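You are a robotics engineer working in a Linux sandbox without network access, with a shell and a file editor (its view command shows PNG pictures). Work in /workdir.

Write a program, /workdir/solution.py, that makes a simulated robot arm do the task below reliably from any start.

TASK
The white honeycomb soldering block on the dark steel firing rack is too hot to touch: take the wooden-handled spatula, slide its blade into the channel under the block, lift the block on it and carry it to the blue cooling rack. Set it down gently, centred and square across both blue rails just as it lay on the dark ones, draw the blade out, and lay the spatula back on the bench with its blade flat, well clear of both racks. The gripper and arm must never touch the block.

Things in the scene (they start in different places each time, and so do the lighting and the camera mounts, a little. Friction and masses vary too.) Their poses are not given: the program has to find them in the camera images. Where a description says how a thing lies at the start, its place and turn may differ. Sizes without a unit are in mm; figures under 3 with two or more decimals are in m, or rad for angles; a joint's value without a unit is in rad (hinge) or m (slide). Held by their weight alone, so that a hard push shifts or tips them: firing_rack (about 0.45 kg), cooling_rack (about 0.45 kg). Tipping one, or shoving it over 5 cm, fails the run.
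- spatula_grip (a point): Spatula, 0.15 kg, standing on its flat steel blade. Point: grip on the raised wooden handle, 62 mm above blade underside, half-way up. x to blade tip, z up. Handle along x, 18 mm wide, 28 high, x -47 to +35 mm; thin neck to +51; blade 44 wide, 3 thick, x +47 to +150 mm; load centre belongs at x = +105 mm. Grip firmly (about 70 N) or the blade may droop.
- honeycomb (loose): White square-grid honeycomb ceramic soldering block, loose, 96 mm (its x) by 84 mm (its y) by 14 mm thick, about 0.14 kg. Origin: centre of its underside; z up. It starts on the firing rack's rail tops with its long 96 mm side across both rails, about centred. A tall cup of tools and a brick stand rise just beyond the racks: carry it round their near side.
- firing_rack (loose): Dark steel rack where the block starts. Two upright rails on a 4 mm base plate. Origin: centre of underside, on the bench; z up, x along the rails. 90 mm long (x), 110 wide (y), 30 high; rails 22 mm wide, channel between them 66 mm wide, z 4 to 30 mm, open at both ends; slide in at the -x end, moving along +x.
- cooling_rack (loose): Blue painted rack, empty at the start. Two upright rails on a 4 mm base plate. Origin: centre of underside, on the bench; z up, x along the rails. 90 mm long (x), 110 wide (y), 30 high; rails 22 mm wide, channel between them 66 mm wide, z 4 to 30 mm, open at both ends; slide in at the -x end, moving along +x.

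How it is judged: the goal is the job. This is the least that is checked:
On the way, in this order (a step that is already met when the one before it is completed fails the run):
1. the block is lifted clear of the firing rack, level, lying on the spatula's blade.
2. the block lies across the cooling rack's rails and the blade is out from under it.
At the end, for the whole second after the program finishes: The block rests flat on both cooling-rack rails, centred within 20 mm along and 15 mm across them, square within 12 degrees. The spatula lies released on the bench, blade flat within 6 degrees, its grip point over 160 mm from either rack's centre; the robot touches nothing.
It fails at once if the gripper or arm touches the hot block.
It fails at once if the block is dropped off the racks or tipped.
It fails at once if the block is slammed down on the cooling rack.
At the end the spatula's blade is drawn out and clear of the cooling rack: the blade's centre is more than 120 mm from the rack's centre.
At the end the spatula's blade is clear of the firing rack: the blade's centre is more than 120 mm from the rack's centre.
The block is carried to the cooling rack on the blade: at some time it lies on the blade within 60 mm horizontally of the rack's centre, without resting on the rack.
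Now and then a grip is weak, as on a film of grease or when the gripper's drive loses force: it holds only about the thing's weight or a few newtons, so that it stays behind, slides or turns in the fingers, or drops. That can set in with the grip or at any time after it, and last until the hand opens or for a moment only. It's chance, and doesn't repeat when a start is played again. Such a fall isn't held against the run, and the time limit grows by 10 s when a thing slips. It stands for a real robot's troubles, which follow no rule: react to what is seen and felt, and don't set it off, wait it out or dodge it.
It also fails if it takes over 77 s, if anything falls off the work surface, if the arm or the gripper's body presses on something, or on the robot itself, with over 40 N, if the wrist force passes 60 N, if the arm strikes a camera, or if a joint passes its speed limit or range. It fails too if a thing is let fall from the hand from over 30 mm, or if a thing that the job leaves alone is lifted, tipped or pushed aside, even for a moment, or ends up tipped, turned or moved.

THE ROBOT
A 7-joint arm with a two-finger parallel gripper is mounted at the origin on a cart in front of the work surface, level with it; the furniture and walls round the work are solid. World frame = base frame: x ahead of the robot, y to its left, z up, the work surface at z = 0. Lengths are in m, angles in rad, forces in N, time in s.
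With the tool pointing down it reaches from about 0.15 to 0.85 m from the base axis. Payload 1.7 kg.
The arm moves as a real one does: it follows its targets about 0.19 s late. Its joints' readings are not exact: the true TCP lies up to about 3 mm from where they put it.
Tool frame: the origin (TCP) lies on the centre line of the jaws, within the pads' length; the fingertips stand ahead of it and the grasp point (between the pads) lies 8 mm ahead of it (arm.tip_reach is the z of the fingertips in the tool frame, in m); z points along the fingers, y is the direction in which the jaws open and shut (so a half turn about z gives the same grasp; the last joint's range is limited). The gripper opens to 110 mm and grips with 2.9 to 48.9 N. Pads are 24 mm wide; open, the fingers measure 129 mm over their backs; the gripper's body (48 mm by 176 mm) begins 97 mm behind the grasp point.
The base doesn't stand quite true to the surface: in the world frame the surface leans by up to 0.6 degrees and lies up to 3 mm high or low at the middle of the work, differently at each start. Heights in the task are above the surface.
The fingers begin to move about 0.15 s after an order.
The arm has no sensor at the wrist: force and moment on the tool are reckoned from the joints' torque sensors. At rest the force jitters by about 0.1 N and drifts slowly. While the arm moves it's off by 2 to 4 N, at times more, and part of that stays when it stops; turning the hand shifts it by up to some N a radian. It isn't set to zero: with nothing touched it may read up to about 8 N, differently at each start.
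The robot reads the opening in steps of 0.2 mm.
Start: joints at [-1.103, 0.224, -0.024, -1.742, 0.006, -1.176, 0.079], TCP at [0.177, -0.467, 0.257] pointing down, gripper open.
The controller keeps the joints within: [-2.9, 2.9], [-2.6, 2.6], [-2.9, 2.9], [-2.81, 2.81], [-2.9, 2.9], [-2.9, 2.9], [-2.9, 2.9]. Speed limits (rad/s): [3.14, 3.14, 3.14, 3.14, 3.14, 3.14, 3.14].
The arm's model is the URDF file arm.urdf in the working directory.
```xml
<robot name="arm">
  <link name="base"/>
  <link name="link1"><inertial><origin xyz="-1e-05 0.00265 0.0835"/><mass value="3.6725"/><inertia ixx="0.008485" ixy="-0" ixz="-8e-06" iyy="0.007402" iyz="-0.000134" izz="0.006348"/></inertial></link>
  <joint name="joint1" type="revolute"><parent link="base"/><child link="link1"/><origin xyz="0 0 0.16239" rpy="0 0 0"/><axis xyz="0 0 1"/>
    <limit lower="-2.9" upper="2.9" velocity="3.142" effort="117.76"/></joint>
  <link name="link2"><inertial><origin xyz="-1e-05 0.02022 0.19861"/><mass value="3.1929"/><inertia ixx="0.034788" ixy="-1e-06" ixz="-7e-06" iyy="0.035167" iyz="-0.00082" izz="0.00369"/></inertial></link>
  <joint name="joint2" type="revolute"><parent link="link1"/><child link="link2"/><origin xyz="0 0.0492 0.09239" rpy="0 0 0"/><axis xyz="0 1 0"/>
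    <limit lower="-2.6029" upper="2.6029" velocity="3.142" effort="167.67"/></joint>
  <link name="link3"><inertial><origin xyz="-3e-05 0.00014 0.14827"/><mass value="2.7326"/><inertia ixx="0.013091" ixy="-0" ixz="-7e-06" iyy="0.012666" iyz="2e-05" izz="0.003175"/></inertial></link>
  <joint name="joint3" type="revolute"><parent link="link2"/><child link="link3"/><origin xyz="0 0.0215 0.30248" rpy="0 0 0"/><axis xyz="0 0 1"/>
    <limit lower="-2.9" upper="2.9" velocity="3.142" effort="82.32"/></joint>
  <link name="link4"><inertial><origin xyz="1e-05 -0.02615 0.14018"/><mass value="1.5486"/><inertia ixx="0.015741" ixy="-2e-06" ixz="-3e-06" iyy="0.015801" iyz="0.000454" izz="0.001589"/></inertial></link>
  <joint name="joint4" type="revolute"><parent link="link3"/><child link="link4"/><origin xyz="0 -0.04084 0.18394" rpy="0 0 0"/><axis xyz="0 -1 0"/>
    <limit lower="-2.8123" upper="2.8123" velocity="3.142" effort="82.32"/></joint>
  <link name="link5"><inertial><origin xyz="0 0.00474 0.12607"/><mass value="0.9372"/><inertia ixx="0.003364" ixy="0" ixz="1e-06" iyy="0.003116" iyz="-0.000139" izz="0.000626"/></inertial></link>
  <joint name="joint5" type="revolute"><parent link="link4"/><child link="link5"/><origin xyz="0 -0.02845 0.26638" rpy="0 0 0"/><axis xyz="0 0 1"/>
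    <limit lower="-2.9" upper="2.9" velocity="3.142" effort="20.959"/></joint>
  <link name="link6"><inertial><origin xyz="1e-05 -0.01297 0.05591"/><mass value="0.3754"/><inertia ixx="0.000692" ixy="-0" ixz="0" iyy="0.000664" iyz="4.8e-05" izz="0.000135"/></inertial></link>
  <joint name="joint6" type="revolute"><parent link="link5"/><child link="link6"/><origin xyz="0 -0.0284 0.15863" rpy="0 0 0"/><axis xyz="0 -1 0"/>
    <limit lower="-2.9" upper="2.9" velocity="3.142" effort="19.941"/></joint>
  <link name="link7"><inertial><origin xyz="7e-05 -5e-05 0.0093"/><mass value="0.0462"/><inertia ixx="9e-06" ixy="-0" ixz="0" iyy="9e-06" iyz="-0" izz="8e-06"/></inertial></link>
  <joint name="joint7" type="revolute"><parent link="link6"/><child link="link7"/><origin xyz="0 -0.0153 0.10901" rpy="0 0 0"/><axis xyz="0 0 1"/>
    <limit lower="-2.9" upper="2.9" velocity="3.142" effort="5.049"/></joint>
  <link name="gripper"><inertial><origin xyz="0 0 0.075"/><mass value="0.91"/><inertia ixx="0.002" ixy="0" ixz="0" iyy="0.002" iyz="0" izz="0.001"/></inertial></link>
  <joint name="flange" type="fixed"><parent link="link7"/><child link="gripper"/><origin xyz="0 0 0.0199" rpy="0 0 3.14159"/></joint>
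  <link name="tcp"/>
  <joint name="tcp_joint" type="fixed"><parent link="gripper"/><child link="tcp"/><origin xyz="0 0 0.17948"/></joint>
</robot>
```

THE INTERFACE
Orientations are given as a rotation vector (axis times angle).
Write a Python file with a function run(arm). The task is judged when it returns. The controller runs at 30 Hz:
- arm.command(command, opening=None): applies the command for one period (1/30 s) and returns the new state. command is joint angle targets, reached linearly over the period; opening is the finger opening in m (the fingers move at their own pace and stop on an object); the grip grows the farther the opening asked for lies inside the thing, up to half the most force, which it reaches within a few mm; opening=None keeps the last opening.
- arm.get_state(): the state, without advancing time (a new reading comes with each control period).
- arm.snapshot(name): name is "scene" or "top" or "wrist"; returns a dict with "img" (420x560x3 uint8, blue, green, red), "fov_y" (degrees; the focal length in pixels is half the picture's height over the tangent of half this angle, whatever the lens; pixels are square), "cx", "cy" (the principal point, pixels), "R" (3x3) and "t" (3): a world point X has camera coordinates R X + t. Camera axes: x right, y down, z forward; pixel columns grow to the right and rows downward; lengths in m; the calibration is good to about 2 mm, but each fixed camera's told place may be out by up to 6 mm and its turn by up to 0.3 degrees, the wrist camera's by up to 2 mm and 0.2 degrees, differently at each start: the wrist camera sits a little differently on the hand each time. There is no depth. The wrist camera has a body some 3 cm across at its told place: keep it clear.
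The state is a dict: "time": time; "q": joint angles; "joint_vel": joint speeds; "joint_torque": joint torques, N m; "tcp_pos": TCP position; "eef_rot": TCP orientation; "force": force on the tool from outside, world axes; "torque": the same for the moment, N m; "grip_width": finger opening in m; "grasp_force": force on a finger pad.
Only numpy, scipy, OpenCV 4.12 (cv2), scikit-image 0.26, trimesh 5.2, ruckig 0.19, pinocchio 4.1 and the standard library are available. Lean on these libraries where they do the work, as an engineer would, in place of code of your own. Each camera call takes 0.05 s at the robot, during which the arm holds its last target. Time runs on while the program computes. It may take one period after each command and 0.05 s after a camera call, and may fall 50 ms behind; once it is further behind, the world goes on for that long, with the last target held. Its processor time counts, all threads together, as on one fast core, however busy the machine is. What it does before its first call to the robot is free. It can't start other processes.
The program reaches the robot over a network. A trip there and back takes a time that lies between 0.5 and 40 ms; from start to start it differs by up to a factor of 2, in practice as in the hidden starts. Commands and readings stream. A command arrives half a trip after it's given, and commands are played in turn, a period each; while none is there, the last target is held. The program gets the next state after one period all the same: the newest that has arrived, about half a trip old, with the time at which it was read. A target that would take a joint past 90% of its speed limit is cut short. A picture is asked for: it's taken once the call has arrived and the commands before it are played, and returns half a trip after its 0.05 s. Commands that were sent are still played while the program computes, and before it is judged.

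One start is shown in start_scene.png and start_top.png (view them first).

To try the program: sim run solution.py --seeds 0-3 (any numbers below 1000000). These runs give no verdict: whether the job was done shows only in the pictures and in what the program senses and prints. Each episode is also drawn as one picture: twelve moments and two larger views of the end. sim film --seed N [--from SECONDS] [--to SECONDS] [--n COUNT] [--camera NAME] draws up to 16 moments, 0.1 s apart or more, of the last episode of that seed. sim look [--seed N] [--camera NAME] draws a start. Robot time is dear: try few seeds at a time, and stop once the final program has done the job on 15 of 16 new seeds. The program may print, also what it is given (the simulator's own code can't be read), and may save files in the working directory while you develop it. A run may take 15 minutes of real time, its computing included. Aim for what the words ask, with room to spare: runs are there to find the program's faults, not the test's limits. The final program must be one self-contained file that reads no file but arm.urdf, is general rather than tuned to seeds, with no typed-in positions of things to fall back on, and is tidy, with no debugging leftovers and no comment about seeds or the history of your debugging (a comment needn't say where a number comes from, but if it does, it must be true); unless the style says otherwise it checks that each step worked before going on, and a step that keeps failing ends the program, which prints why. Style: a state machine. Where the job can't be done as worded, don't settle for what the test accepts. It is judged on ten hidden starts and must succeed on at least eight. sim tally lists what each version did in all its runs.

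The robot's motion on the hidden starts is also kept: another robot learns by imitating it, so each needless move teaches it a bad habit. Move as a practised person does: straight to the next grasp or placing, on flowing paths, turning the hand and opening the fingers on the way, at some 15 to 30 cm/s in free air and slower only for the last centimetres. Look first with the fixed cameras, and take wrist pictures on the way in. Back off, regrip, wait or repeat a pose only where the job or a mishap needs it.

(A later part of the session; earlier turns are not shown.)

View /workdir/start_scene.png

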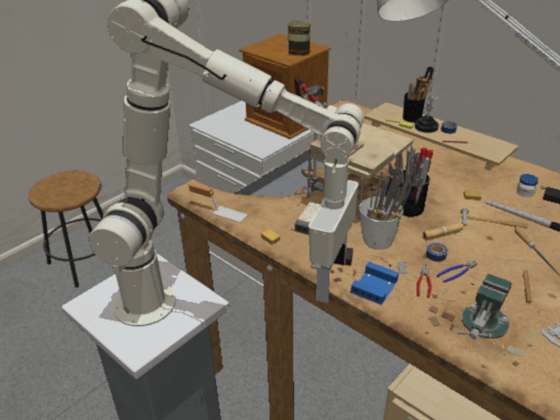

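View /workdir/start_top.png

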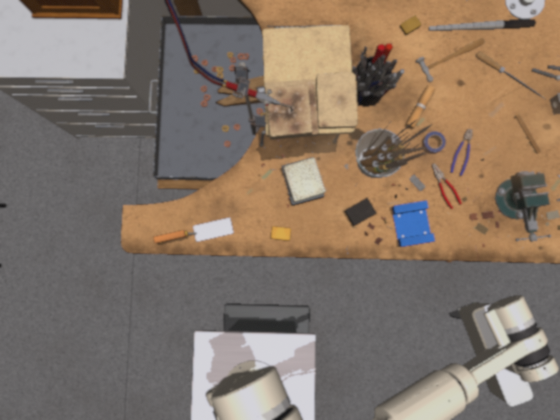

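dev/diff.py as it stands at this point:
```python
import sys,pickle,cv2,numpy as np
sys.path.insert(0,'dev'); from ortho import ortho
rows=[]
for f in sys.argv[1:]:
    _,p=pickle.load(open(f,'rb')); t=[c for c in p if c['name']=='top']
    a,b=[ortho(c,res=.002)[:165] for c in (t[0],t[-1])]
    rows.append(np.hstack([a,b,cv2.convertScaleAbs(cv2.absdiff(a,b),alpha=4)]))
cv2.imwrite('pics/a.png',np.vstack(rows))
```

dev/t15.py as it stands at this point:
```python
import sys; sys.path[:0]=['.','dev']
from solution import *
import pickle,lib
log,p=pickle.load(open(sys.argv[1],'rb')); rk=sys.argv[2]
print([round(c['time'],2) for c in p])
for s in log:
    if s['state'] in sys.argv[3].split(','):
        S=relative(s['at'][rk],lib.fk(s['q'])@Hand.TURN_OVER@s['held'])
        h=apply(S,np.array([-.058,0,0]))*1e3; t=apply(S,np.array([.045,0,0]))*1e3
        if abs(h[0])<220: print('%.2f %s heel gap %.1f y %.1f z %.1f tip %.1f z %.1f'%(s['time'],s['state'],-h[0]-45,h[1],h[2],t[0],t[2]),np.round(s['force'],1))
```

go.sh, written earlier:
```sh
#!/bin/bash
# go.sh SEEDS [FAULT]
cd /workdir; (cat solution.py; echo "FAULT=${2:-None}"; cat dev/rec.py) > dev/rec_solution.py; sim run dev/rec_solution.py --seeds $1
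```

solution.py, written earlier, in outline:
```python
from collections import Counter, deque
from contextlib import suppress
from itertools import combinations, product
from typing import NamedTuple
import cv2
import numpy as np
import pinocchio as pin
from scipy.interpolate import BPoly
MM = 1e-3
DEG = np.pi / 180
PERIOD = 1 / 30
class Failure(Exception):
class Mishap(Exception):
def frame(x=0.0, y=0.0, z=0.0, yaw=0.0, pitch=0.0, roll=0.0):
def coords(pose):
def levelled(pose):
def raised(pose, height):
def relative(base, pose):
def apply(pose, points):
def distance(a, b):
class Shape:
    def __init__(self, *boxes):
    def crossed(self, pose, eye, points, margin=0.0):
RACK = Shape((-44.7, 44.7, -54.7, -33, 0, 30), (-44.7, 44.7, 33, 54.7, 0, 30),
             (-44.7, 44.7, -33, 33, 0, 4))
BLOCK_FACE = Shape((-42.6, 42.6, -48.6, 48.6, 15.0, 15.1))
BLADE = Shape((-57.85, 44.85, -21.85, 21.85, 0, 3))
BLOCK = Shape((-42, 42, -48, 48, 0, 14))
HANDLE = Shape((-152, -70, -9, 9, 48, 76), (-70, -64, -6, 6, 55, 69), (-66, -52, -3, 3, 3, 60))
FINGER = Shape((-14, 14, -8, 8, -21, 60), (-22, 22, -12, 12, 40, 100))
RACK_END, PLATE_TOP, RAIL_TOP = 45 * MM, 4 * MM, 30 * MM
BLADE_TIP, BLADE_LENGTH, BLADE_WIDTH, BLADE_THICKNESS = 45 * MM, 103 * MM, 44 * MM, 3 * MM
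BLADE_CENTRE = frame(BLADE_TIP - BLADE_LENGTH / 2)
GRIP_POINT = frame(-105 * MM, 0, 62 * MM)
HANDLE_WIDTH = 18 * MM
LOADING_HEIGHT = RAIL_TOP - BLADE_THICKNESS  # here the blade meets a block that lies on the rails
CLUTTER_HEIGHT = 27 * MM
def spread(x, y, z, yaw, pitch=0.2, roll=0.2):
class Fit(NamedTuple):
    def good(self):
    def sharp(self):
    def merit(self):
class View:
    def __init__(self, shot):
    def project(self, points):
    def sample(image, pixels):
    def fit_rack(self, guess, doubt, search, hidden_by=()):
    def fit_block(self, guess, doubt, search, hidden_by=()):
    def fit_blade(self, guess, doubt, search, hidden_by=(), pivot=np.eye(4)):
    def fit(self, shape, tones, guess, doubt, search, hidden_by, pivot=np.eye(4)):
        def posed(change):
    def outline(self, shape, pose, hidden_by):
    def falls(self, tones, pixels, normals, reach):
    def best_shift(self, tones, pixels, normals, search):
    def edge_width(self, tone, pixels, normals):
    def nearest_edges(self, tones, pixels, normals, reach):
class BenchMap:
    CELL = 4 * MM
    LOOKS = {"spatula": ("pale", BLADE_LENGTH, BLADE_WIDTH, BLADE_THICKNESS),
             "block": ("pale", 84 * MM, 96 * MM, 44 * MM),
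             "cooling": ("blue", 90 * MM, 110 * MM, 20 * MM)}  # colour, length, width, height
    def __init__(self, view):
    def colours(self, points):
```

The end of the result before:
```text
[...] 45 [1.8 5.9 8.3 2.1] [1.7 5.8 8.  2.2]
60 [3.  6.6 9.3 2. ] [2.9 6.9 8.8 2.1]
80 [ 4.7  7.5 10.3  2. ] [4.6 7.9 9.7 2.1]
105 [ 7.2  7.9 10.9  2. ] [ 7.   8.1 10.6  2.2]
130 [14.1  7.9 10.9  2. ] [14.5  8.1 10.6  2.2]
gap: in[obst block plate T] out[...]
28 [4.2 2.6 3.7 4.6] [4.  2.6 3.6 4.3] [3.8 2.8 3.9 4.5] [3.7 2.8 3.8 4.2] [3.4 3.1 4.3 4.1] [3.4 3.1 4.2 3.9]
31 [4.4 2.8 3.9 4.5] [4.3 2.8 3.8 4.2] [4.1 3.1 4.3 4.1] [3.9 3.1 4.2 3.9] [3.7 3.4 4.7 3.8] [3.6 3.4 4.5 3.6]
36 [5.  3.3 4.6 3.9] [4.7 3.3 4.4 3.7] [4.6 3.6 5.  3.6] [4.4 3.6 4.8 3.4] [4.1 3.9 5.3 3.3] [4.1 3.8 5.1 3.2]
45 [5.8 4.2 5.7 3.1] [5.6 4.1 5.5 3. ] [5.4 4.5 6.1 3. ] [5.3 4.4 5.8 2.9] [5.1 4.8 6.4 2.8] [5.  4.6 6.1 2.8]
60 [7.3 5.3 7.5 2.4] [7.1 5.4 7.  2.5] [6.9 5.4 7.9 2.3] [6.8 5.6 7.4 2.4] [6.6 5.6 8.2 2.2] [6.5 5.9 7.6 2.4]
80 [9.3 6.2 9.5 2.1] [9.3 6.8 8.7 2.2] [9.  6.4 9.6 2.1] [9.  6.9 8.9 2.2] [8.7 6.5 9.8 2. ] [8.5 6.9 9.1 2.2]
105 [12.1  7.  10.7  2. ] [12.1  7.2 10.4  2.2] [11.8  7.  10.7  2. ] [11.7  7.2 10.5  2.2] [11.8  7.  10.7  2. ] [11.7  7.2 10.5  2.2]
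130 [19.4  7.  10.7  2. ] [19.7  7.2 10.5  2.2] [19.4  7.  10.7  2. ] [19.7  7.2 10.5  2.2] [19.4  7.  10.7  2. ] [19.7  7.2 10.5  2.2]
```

```bash
cd /workdir && cat > dev/t19.py <<'E'
import sys; sys.path[:0]=['.','dev']
from solution import *
import pickle,lib
C=np.array([(x,y,0) for x in(-58,45) for y in(-22,22)])*MM
for fn in sys.argv[1:]:
    log,p=pickle.load(open(fn,'rb')); home=log[-1]['at']['spatula']; o={}
    for s in log:
        if s['holding'] and s['state'] in('approach','put_back'):
            P=apply(relative(home,lib.fk(s['q'])@Hand.TURN_OVER@s['held']),C)*1e3
            d=np.hypot(np.maximum(np.maximum(-58-P[:,0],P[:,0]-45),0),np.maximum(abs(P[:,1])-22,0))
            for k in(5,10,20,30):
                m=(d>k)&(d<80)
                if m.any(): o[s['state'][0],k]=min(o.get((s['state'][0],k),999),int(P[m,2].min()))
    print(fn[7:16],dict(sorted(o.items())))
E
python3 dev/t19.py $(ls -t data/r_*.pkl | head -4); dev/go.sh 137,221,114 2>&1 | grep -v drawn; sim tally | tail -2
```

```text
476933341 {('a', 5): 0, ('a', 10): 0, ('a', 20): 0, ('a', 30): 0, ('p', 5): 18, ('p', 10): 18, ('p', 20): 18, ('p', 30): 18}
470122015 {('a', 5): 30, ('a', 10): 38, ('a', 20): 44, ('a', 30): 47, ('p', 5): 27, ('p', 10): 32, ('p', 20): 39, ('p', 30): 39}
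466627206 {('a', 5): 31, ('a', 10): 39, ('a', 20): 43, ('a', 30): 47, ('p', 5): 26, ('p', 10): 32, ('p', 20): 36, ('p', 30): 36}
465699090 {('a', 5): 32, ('a', 10): 40, ('a', 20): 46, ('a', 30): 49, ('p', 5): 20, ('p', 10): 24, ('p', 20): 32, ('p', 30): 40}
seed 137: ran (19.55 s, 0.25 s of it while the program computed)
  peaks (forces smoothed over 0.04 s; joint_speed as a share of its limit): {'wrist_N': 3.44, 'joint_speed': 0.41}
  printed:
    Done: the block is -0.2 mm along, +1.6 mm across and +0.1 degrees off the cooling rack's centre; the blade lies 329 mm from the nearer rack.
    data/r_635004940 minq 0.40 {'firing': 'd8 p11.5 m16.3', 'cooling': 'd80 p11.5 m23.7'}
    on firing [-0.6 2.6 30.0 | 1.4 -0.1 0.0] load [-0.6 1.9 2.8 | 1.5 -0.1 -0.0] on cooling [-0.2 1.6 29.9 | 0.1 -0.2 -0.0]
seed 221: ran (18.35 s, 0.3 s of it while the program computed)
  peaks (forces smoothed over 0.04 s; joint_speed as a share of its limit): {'wrist_N': 3.44, 'joint_speed': 0.41}
  printed:
    Done: the block is -1.3 mm along, +1.5 mm across and -0.0 degrees off the cooling rack's centre; the blade lies 328 mm from the nearer rack.
    data/r_636012768 minq 0.47 {'firing': 'd8 p11.5 m16.3', 'cooling': 'd70 p11.5 m22.6'}
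    on firing [1.1 -1.6 30.0 | -1.5 -0.0 0.0] load [-0.1 -1.4 2.8 | -1.4 -0.2 -0.0] on cooling [-1.3 1.5 29.9 | -0.0 -0.1 -0.1]
seed 114: ran (19.72 s, 0.26 s of it while the program computed)
  peaks (forces smoothed over 0.04 s; joint_speed as a share of its limit): {'wrist_N': 4.22, 'joint_speed': 0.36}
  printed:
    Done: the block is -0.4 mm along, +1.1 mm across and +0.0 degrees off the cooling rack's centre; the blade lies 253 mm from the nearer rack.
    data/r_636967761 minq 0.44 {'firing': 'd82 p11.5 m23.8', 'cooling': 'd8 p11.5 m16.3'}
    on firing [-4.5 -2.9 30.0 | 0.0 -0.2 0.1] load [0.1 -3.5 2.9 | -0.1 -0.3 0.0] on cooling [-0.4 1.1 30.0 | 0.0 -0.4 0.0]
3 run
version 33, dev/rec_solution.py: 3 runs, on seeds 114,137,221; peak wrist force 4 N, highest fall 0 mm, largest shift of a thing to be left alone 0 mm
The program as it stands hasn't run.
```

```bash
cd /workdir && F="data/r_635004940.pkl data/r_636012768.pkl data/r_636967761.pkl"; python3 dev/ana.py $F; python3 dev/diff.py $F; python3 dev/t15.py data/r_635004940.pkl cooling withdraw | awk '$5<40 && $5>24'; python3 dev/t15.py data/r_636967761.pkl firing approach,scoop | awk '$5<40 && $5>24'; python3 -c "
import cv2,numpy as np
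cv2.imwrite('pics/c.png',np.vstack([cv2.imread('pics/a.png'),cv2.imread('pics/b.png')]))"; awk 'length>100' solution.py; python3 -m pyflakes solution.py 2>&1 | head; for n in $(grep -oE '^[A-Z_]+(, [A-Z_]+)* =' solution.py | tr -d ',=' ) $(grep -oE 'def [a-z_]+' solution.py | cut -c5-); do c=$(grep -cw $n solution.py); [ $c -lt 2 ] && echo unused $n; done; grep -n -i -E 'seed|debug|todo' solution.py
```

View /workdir/pics/c.png

```text
635004940 scoo:f 11 scoo:b 8 lift:f 10 cup 54 edge 84 carr:f 21 carr:c 20 lowe:c 8 with:c 3 with:b 3 put_:c 19 put_:b 18 | touch 32 mm/s gf 24.4
636012768 scoo:f 11 scoo:b 8 lift:f 10 cup 27 edge 107 carr:f 21 carr:c 21 lowe:c 7 with:f 24 with:c 5 with:b 4 put_:f 25 put_:c 18 put_:b 15 | touch 34 mm/s gf 24.4
636967761 appr:f 7 appr:b 3 scoo:f 4 scoo:b 3 lift:f 10 cup 44 edge 91 carr:f 22 carr:c 17 lowe:c 6 with:c 7 with:b 8 put_:c 14 put_:b 13 | touch 33 mm/s gf 24.4
[0.07, 0.14, 1.77, 2.83, 3.8, 5.08, 5.62, 6.88, 8.32, 9.19, 10.47, 11.93, 14.67, 16.48, 18.12, 18.24]
13.36 withdraw heel gap 24.8 y -0.9 z 27.4 tip 31.3 z 7.7 [ 2.  -4.3 -2.4]
13.39 withdraw heel gap 26.2 y -1.1 z 28.0 tip 29.9 z 8.0 [ 2.  -4.1 -2.4]
13.43 withdraw heel gap 27.6 y -0.9 z 28.7 tip 28.4 z 8.6 [ 1.2 -4.  -2.1]
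13.46 withdraw heel gap 29.3 y -0.4 z 29.5 tip 26.7 z 9.3 [ 0.9 -5.4 -1.2]
13.49 withdraw heel gap 31.2 y 0.1 z 30.3 tip 24.7 z 10.0 [ 1.5 -4.1 -1.4]
13.53 withdraw heel gap 33.5 y 0.3 z 30.9 tip 22.5 z 10.6 [ 1.7 -5.1  0.1]
13.56 withdraw heel gap 35.9 y 0.2 z 31.4 tip 20.1 z 11.0 [ 2.2 -4.9  0. ]
13.59 withdraw heel gap 38.4 y 0.1 z 31.9 tip 17.6 z 11.5 [ 1.3 -5.9 -1. ]
[0.07, 0.15, 1.45, 2.9, 3.55, 4.9, 5.45, 6.19, 7.08, 10.53, 11.38, 12.93, 14.34, 15.62, 16.61, 18.26, 18.41]
9.07 scoop heel gap 39.0 y 0.1 z 31.6 tip 16.9 z 11.1 [0.5 0.5 0.1]
9.11 scoop heel gap 37.3 y 0.0 z 31.3 tip 18.6 z 10.8 [0.3 1.9 0.5]
9.14 scoop heel gap 35.7 y 0.1 z 31.0 tip 20.2 z 10.5 [-0.3  1.2  0. ]
9.18 scoop heel gap 34.1 y 0.0 z 30.7 tip 21.8 z 10.1 [ 0.2  1.3 -0.5]
9.21 scoop heel gap 32.4 y 0.1 z 30.3 tip 23.5 z 9.8 [ 0.2  1.4 -0.9]
9.24 scoop heel gap 30.8 y 0.1 z 30.0 tip 25.1 z 9.5 [ 0.1  0.9 -0.8]
9.28 scoop heel gap 29.2 y 0.1 z 29.6 tip 26.8 z 9.2 [ 0.   2.2 -1. ]
9.31 scoop heel gap 27.7 y 0.1 z 29.3 tip 28.2 z 8.8 [0.9 1.6 0.8]
9.34 scoop heel gap 26.4 y 0.2 z 28.9 tip 29.5 z 8.5 [2.1 2.5 0.8]
9.38 scoop heel gap 25.1 y 0.2 z 28.5 tip 30.9 z 8.3 [1.5 1.5 0.6]
        for height, opening in ((VIEWING_HEIGHT, READY_OPENING), (2 * VIEWING_HEIGHT, FULL_OPENING)):
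```

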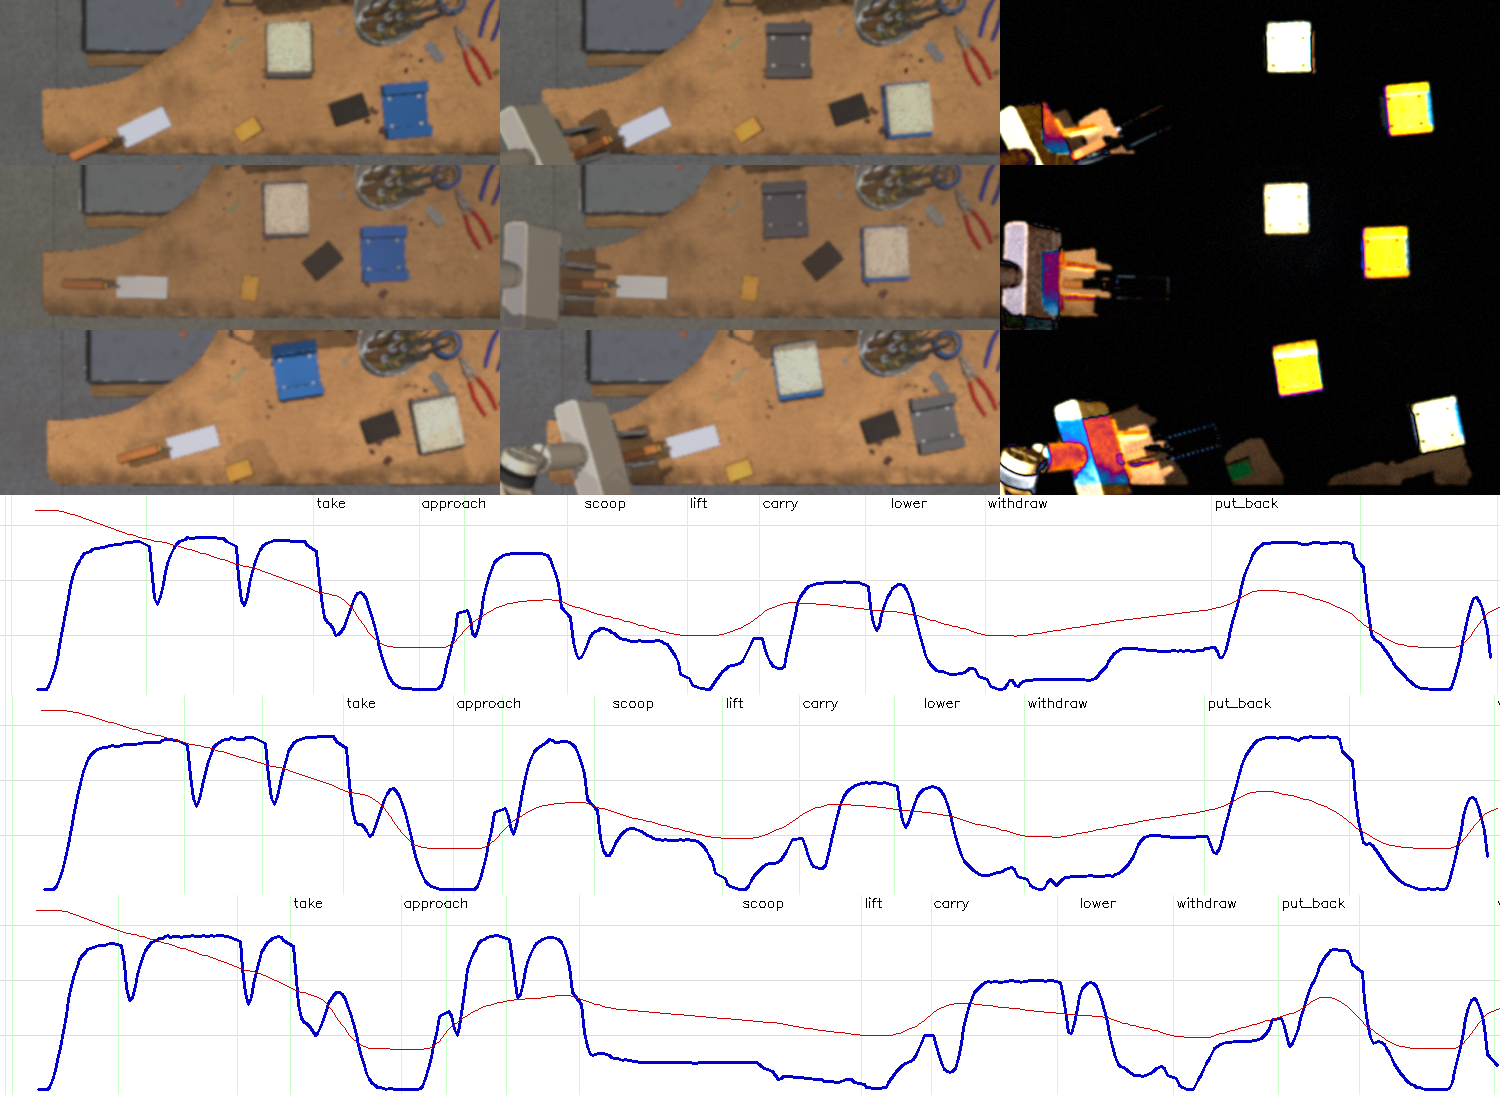

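```bash
cd /workdir && python3 - <<'E'
s=open('solution.py').read()
s=s.replace("""        for height, opening in ((VIEWING_HEIGHT, READY_OPENING), (2 * VIEWING_HEIGHT, FULL_OPENING)):
""","""        near, far = (VIEWING_HEIGHT, READY_OPENING), (2 * VIEWING_HEIGHT, FULL_OPENING)
        for height, opening in (near, far):
""")
open('solution.py','w').write(s)
E
python3 -c "import ast;ast.parse(open('/workdir/solution.py').read())"; sim run solution.py --seeds 300-307 2>&1
```

```text
seed 300: ran (17.67 s, 0.21 s of it while the program computed)
  peaks (forces smoothed over 0.04 s; joint_speed as a share of its limit): {'wrist_N': 3.39, 'joint_speed': 0.41}
  printed:
    Done: the block is -0.2 mm along, +0.5 mm across and -0.1 degrees off the cooling rack's centre; the blade lies 312 mm from the nearer rack.
seed 301: ran (20.69 s, 0.22 s of it while the program computed)
  peaks (forces smoothed over 0.04 s; joint_speed as a share of its limit): {'wrist_N': 5.27, 'joint_speed': 0.41}
  printed:
    5.3 s, approach: the grip gave way
    Done: the block is -0.8 mm along, +0.4 mm across and -0.1 degrees off the cooling rack's centre; the blade lies 190 mm from the nearer rack.
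seed 302: ran (18.12 s, 0.22 s of it while the program computed)
  peaks (forces smoothed over 0.04 s; joint_speed as a share of its limit): {'wrist_N': 3.16, 'joint_speed': 0.37}
  printed:
    Done: the block is -0.6 mm along, +0.9 mm across and -0.1 degrees off the cooling rack's centre; the blade lies 268 mm from the nearer rack.
seed 303: ran (18.19 s, 0.22 s of it while the program computed)
  peaks (forces smoothed over 0.04 s; joint_speed as a share of its limit): {'wrist_N': 3.6, 'joint_speed': 0.4}
  printed:
    Done: the block is -0.0 mm along, -0.1 mm across and +0.0 degrees off the cooling rack's centre; the blade lies 176 mm from the nearer rack.
seed 304: ran (17.72 s, 0.19 s of it while the program computed)
  peaks (forces smoothed over 0.04 s; joint_speed as a share of its limit): {'wrist_N': 3.5, 'joint_speed': 0.42}
  printed:
    Done: the block is -1.0 mm along, +1.2 mm across and +0.0 degrees off the cooling rack's centre; the blade lies 303 mm from the nearer rack.
seed 305: ran (17.68 s, 0.18 s of it while the program computed)
  peaks (forces smoothed over 0.04 s; joint_speed as a share of its limit): {'wrist_N': 4.08, 'joint_speed': 0.4}
  printed:
    Done: the block is -0.9 mm along, +0.8 mm across and +0.0 degrees off the cooling rack's centre; the blade lies 167 mm from the nearer rack.
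seed 306: ran (18.22 s, 0.22 s of it while the program computed)
  peaks (forces smoothed over 0.04 s; joint_speed as a share of its limit): {'wrist_N': 3.29, 'joint_speed': 0.4}
  printed:
    Done: the block is -0.4 mm along, +0.5 mm across and -0.1 degrees off the cooling rack's centre; the blade lies 293 mm from the nearer rack.
seed 307: ran (18.28 s, 0.2 s of it while the program computed)
  peaks (forces smoothed over 0.04 s; joint_speed as a share of its limit): {'wrist_N': 3.01, 'joint_speed': 0.35}
  printed:
    Done: the block is +0.1 mm along, +1.9 mm across and -0.2 degrees off the cooling rack's centre; the blade lies 234 mm from the nearer rack.
seed 300 drawn, picture: /workdir/pics/film_73_300.png
seed 301 drawn, picture: /workdir/pics/film_73_301.png
seed 302 drawn, picture: /workdir/pics/film_73_302.png
seed 303 drawn, picture: /workdir/pics/film_73_303.png
seed 304 drawn, picture: /workdir/pics/film_73_304.png
seed 305 drawn, picture: /workdir/pics/film_73_305.png
seed 306 drawn, picture: /workdir/pics/film_73_306.png
seed 307 drawn, picture: /workdir/pics/film_73_307.png
8 run
```

```bash
cd /workdir && sim run solution.py --seeds 308-315 2>&1 | grep -v drawn; sim tally | tail -3; python3 - <<'E'
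import cv2,glob,numpy as np
T=[]
for s in range(300,316):
    im=cv2.imread(sorted(glob.glob(f'pics/film_*_{s}.png'))[-1])[675:,600:][80:320,60:560].copy()
    T.append(cv2.putText(im,str(s),(5,25),0,.8,(0,255,255),2))
cv2.imwrite('pics/a.png',np.vstack([np.hstack(T[i:i+4]) for i in range(0,16,4)]))
E
```

View /workdir/pics/a.png

```text
seed 308: ran (17.27 s, 0.21 s of it while the program computed)
  peaks (forces smoothed over 0.04 s; joint_speed as a share of its limit): {'wrist_N': 3.1, 'joint_speed': 0.41}
  printed:
    Done: the block is -0.4 mm along, +0.6 mm across and -0.1 degrees off the cooling rack's centre; the blade lies 226 mm from the nearer rack.
seed 309: ran (18.19 s, 0.2 s of it while the program computed)
  peaks (forces smoothed over 0.04 s; joint_speed as a share of its limit): {'wrist_N': 3.45, 'joint_speed': 0.34}
  printed:
    Done: the block is -0.2 mm along, +2.0 mm across and -0.3 degrees off the cooling rack's centre; the blade lies 230 mm from the nearer rack.
seed 310: ran (18.14 s, 0.22 s of it while the program computed)
  peaks (forces smoothed over 0.04 s; joint_speed as a share of its limit): {'wrist_N': 3.51, 'joint_speed': 0.37}
  printed:
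    Done: the block is -0.4 mm along, +5.2 mm across and -0.0 degrees off the cooling rack's centre; the blade lies 169 mm from the nearer rack.
seed 311: ran (17.86 s, 0.22 s of it while the program computed)
  peaks (forces smoothed over 0.04 s; joint_speed as a share of its limit): {'wrist_N': 3.4, 'joint_speed': 0.35}
  printed:
    Done: the block is -0.4 mm along, +0.9 mm across and -0.0 degrees off the cooling rack's centre; the blade lies 226 mm from the nearer rack.
seed 312: ran (18.44 s, 0.19 s of it while the program computed)
  peaks (forces smoothed over 0.04 s; joint_speed as a share of its limit): {'wrist_N': 3.49, 'joint_speed': 0.42}
  printed:
    Done: the block is -0.2 mm along, +1.8 mm across and +0.3 degrees off the cooling rack's centre; the blade lies 226 mm from the nearer rack.
seed 313: ran (17.95 s, 0.2 s of it while the program computed)
  peaks (forces smoothed over 0.04 s; joint_speed as a share of its limit): {'wrist_N': 3.28, 'joint_speed': 0.41}
  printed:
    Done: the block is -0.5 mm along, +1.5 mm across and +0.2 degrees off the cooling rack's centre; the blade lies 278 mm from the nearer rack.
seed 314: ran (18.06 s, 0.19 s of it while the program computed)
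  peaks (forces smoothed over 0.04 s; joint_speed as a share of its limit): {'wrist_N': 3.23, 'joint_speed': 0.39}
  printed:
    Done: the block is -0.8 mm along, +0.6 mm across and -0.1 degrees off the cooling rack's centre; the blade lies 227 mm from the nearer rack.
seed 315: ran (17.88 s, 0.22 s of it while the program computed)
  peaks (forces smoothed over 0.04 s; joint_speed as a share of its limit): {'wrist_N': 3.39, 'joint_speed': 0.36}
  printed:
    Done: the block is -0.4 mm along, +6.1 mm across and -0.1 degrees off the cooling rack's centre; the blade lies 167 mm from the nearer rack.
8 run
version 32, dev/rec_solution.py: 4 runs, on seeds 114,137,222,224; peak wrist force 4 N, highest fall 1 mm, largest shift of a thing to be left alone 6 mm
version 33, dev/rec_solution.py: 3 runs, on seeds 114,137,221; peak wrist force 4 N, highest fall 0 mm, largest shift of a thing to be left alone 0 mm
version 34, solution.py as it stands: 16 runs, on seeds 300-315; peak wrist force 5 N, highest fall 0 mm, largest shift of a thing to be left alone 0 mm
```

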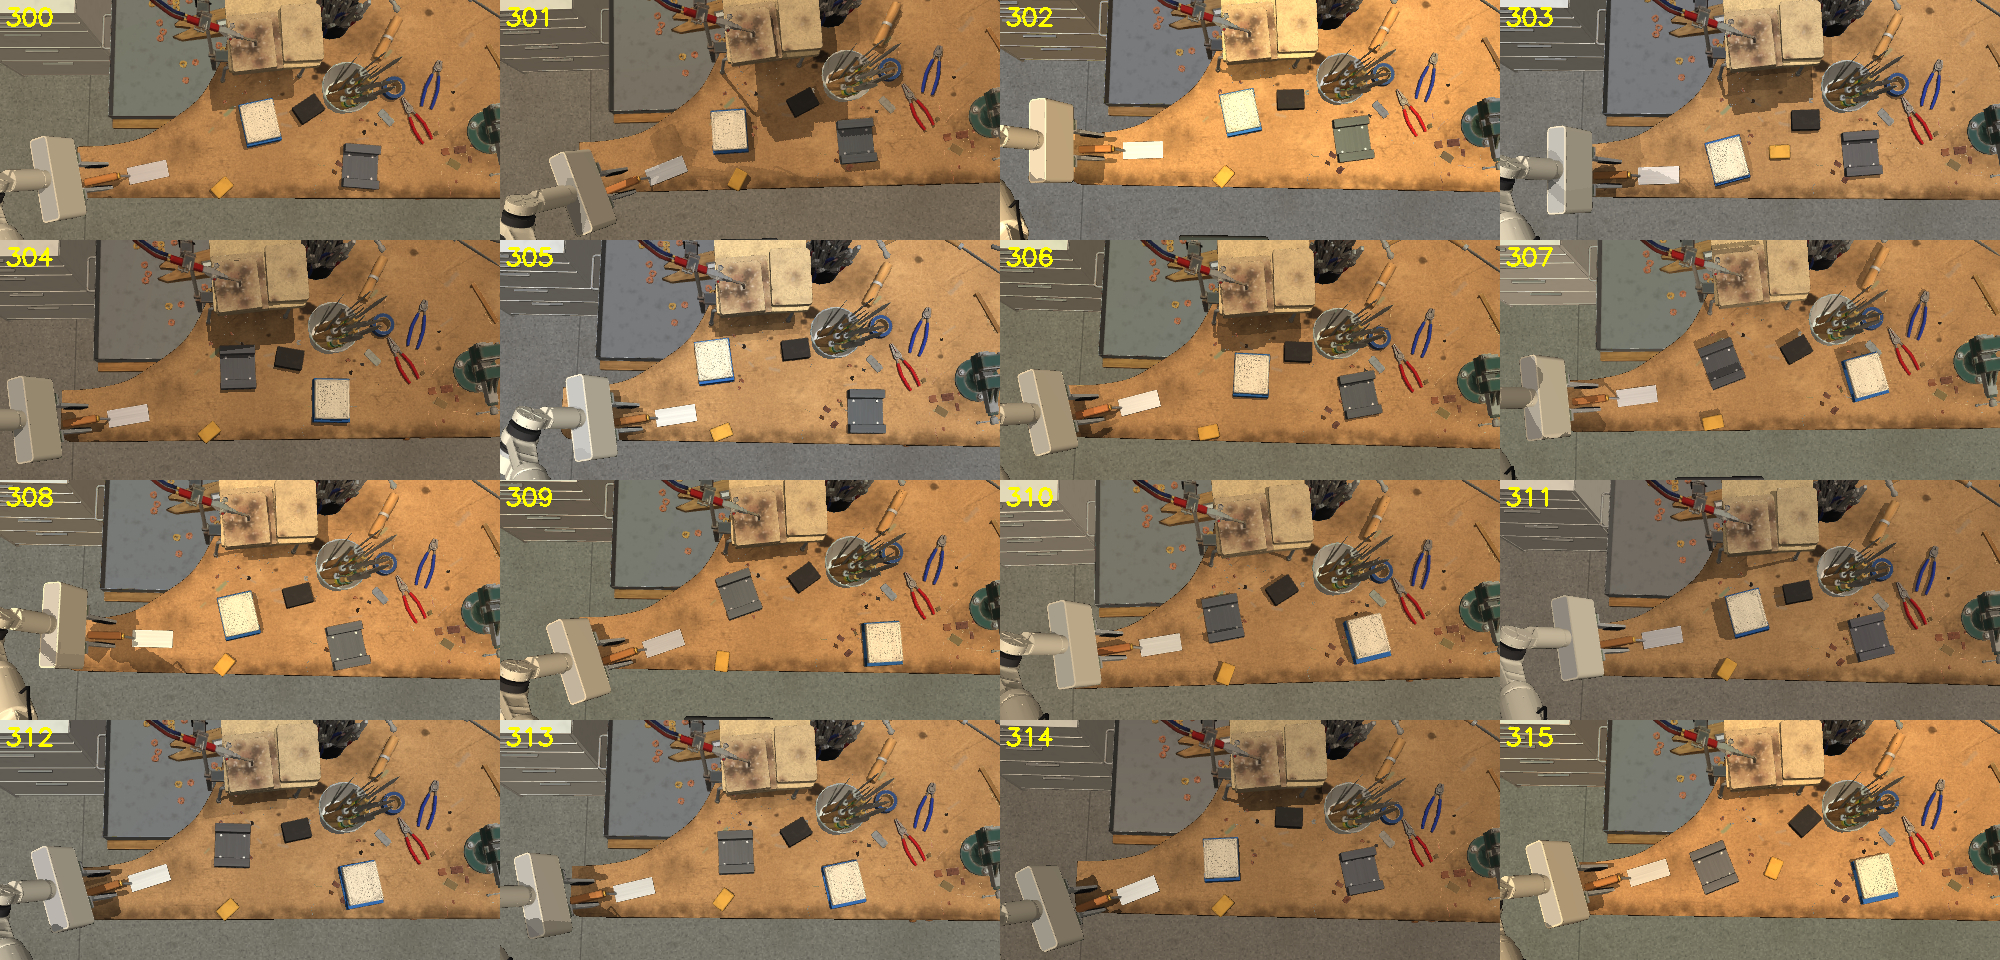

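```bash
cd /workdir && sim film --seed 315 --from 10.4 --to 14.9 --n 16 --camera wrist; sim tally | head -3; wc -l solution.py
```

```bash
cd /workdir && cp $(ls -t pics/part_*_315.png | head -1) pics/a.png
```

View /workdir/pics/a.png

```text
picture: /workdir/pics/part_11_315.png
versions 1-22: 42 runs
version 23, dev/rec_solution.py: 1 runs, on seeds 1; peak wrist force 4 N, highest fall 17 mm, largest shift of a thing to be left alone 0 mm
version 24, dev/rec_solution.py: 1 runs, on seeds 5; peak wrist force 4 N, highest fall 26 mm, largest shift of a thing to be left alone 0 mm
1049 solution.py
```

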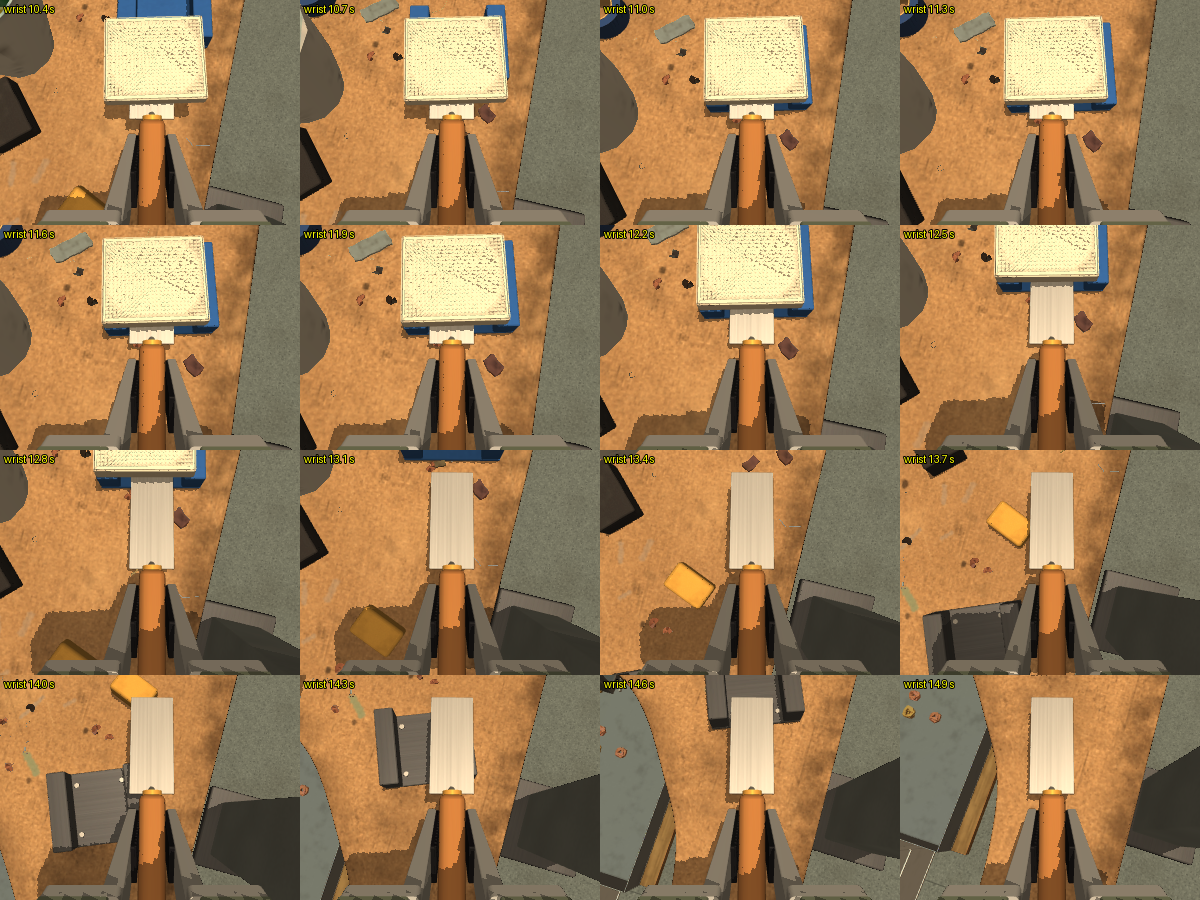

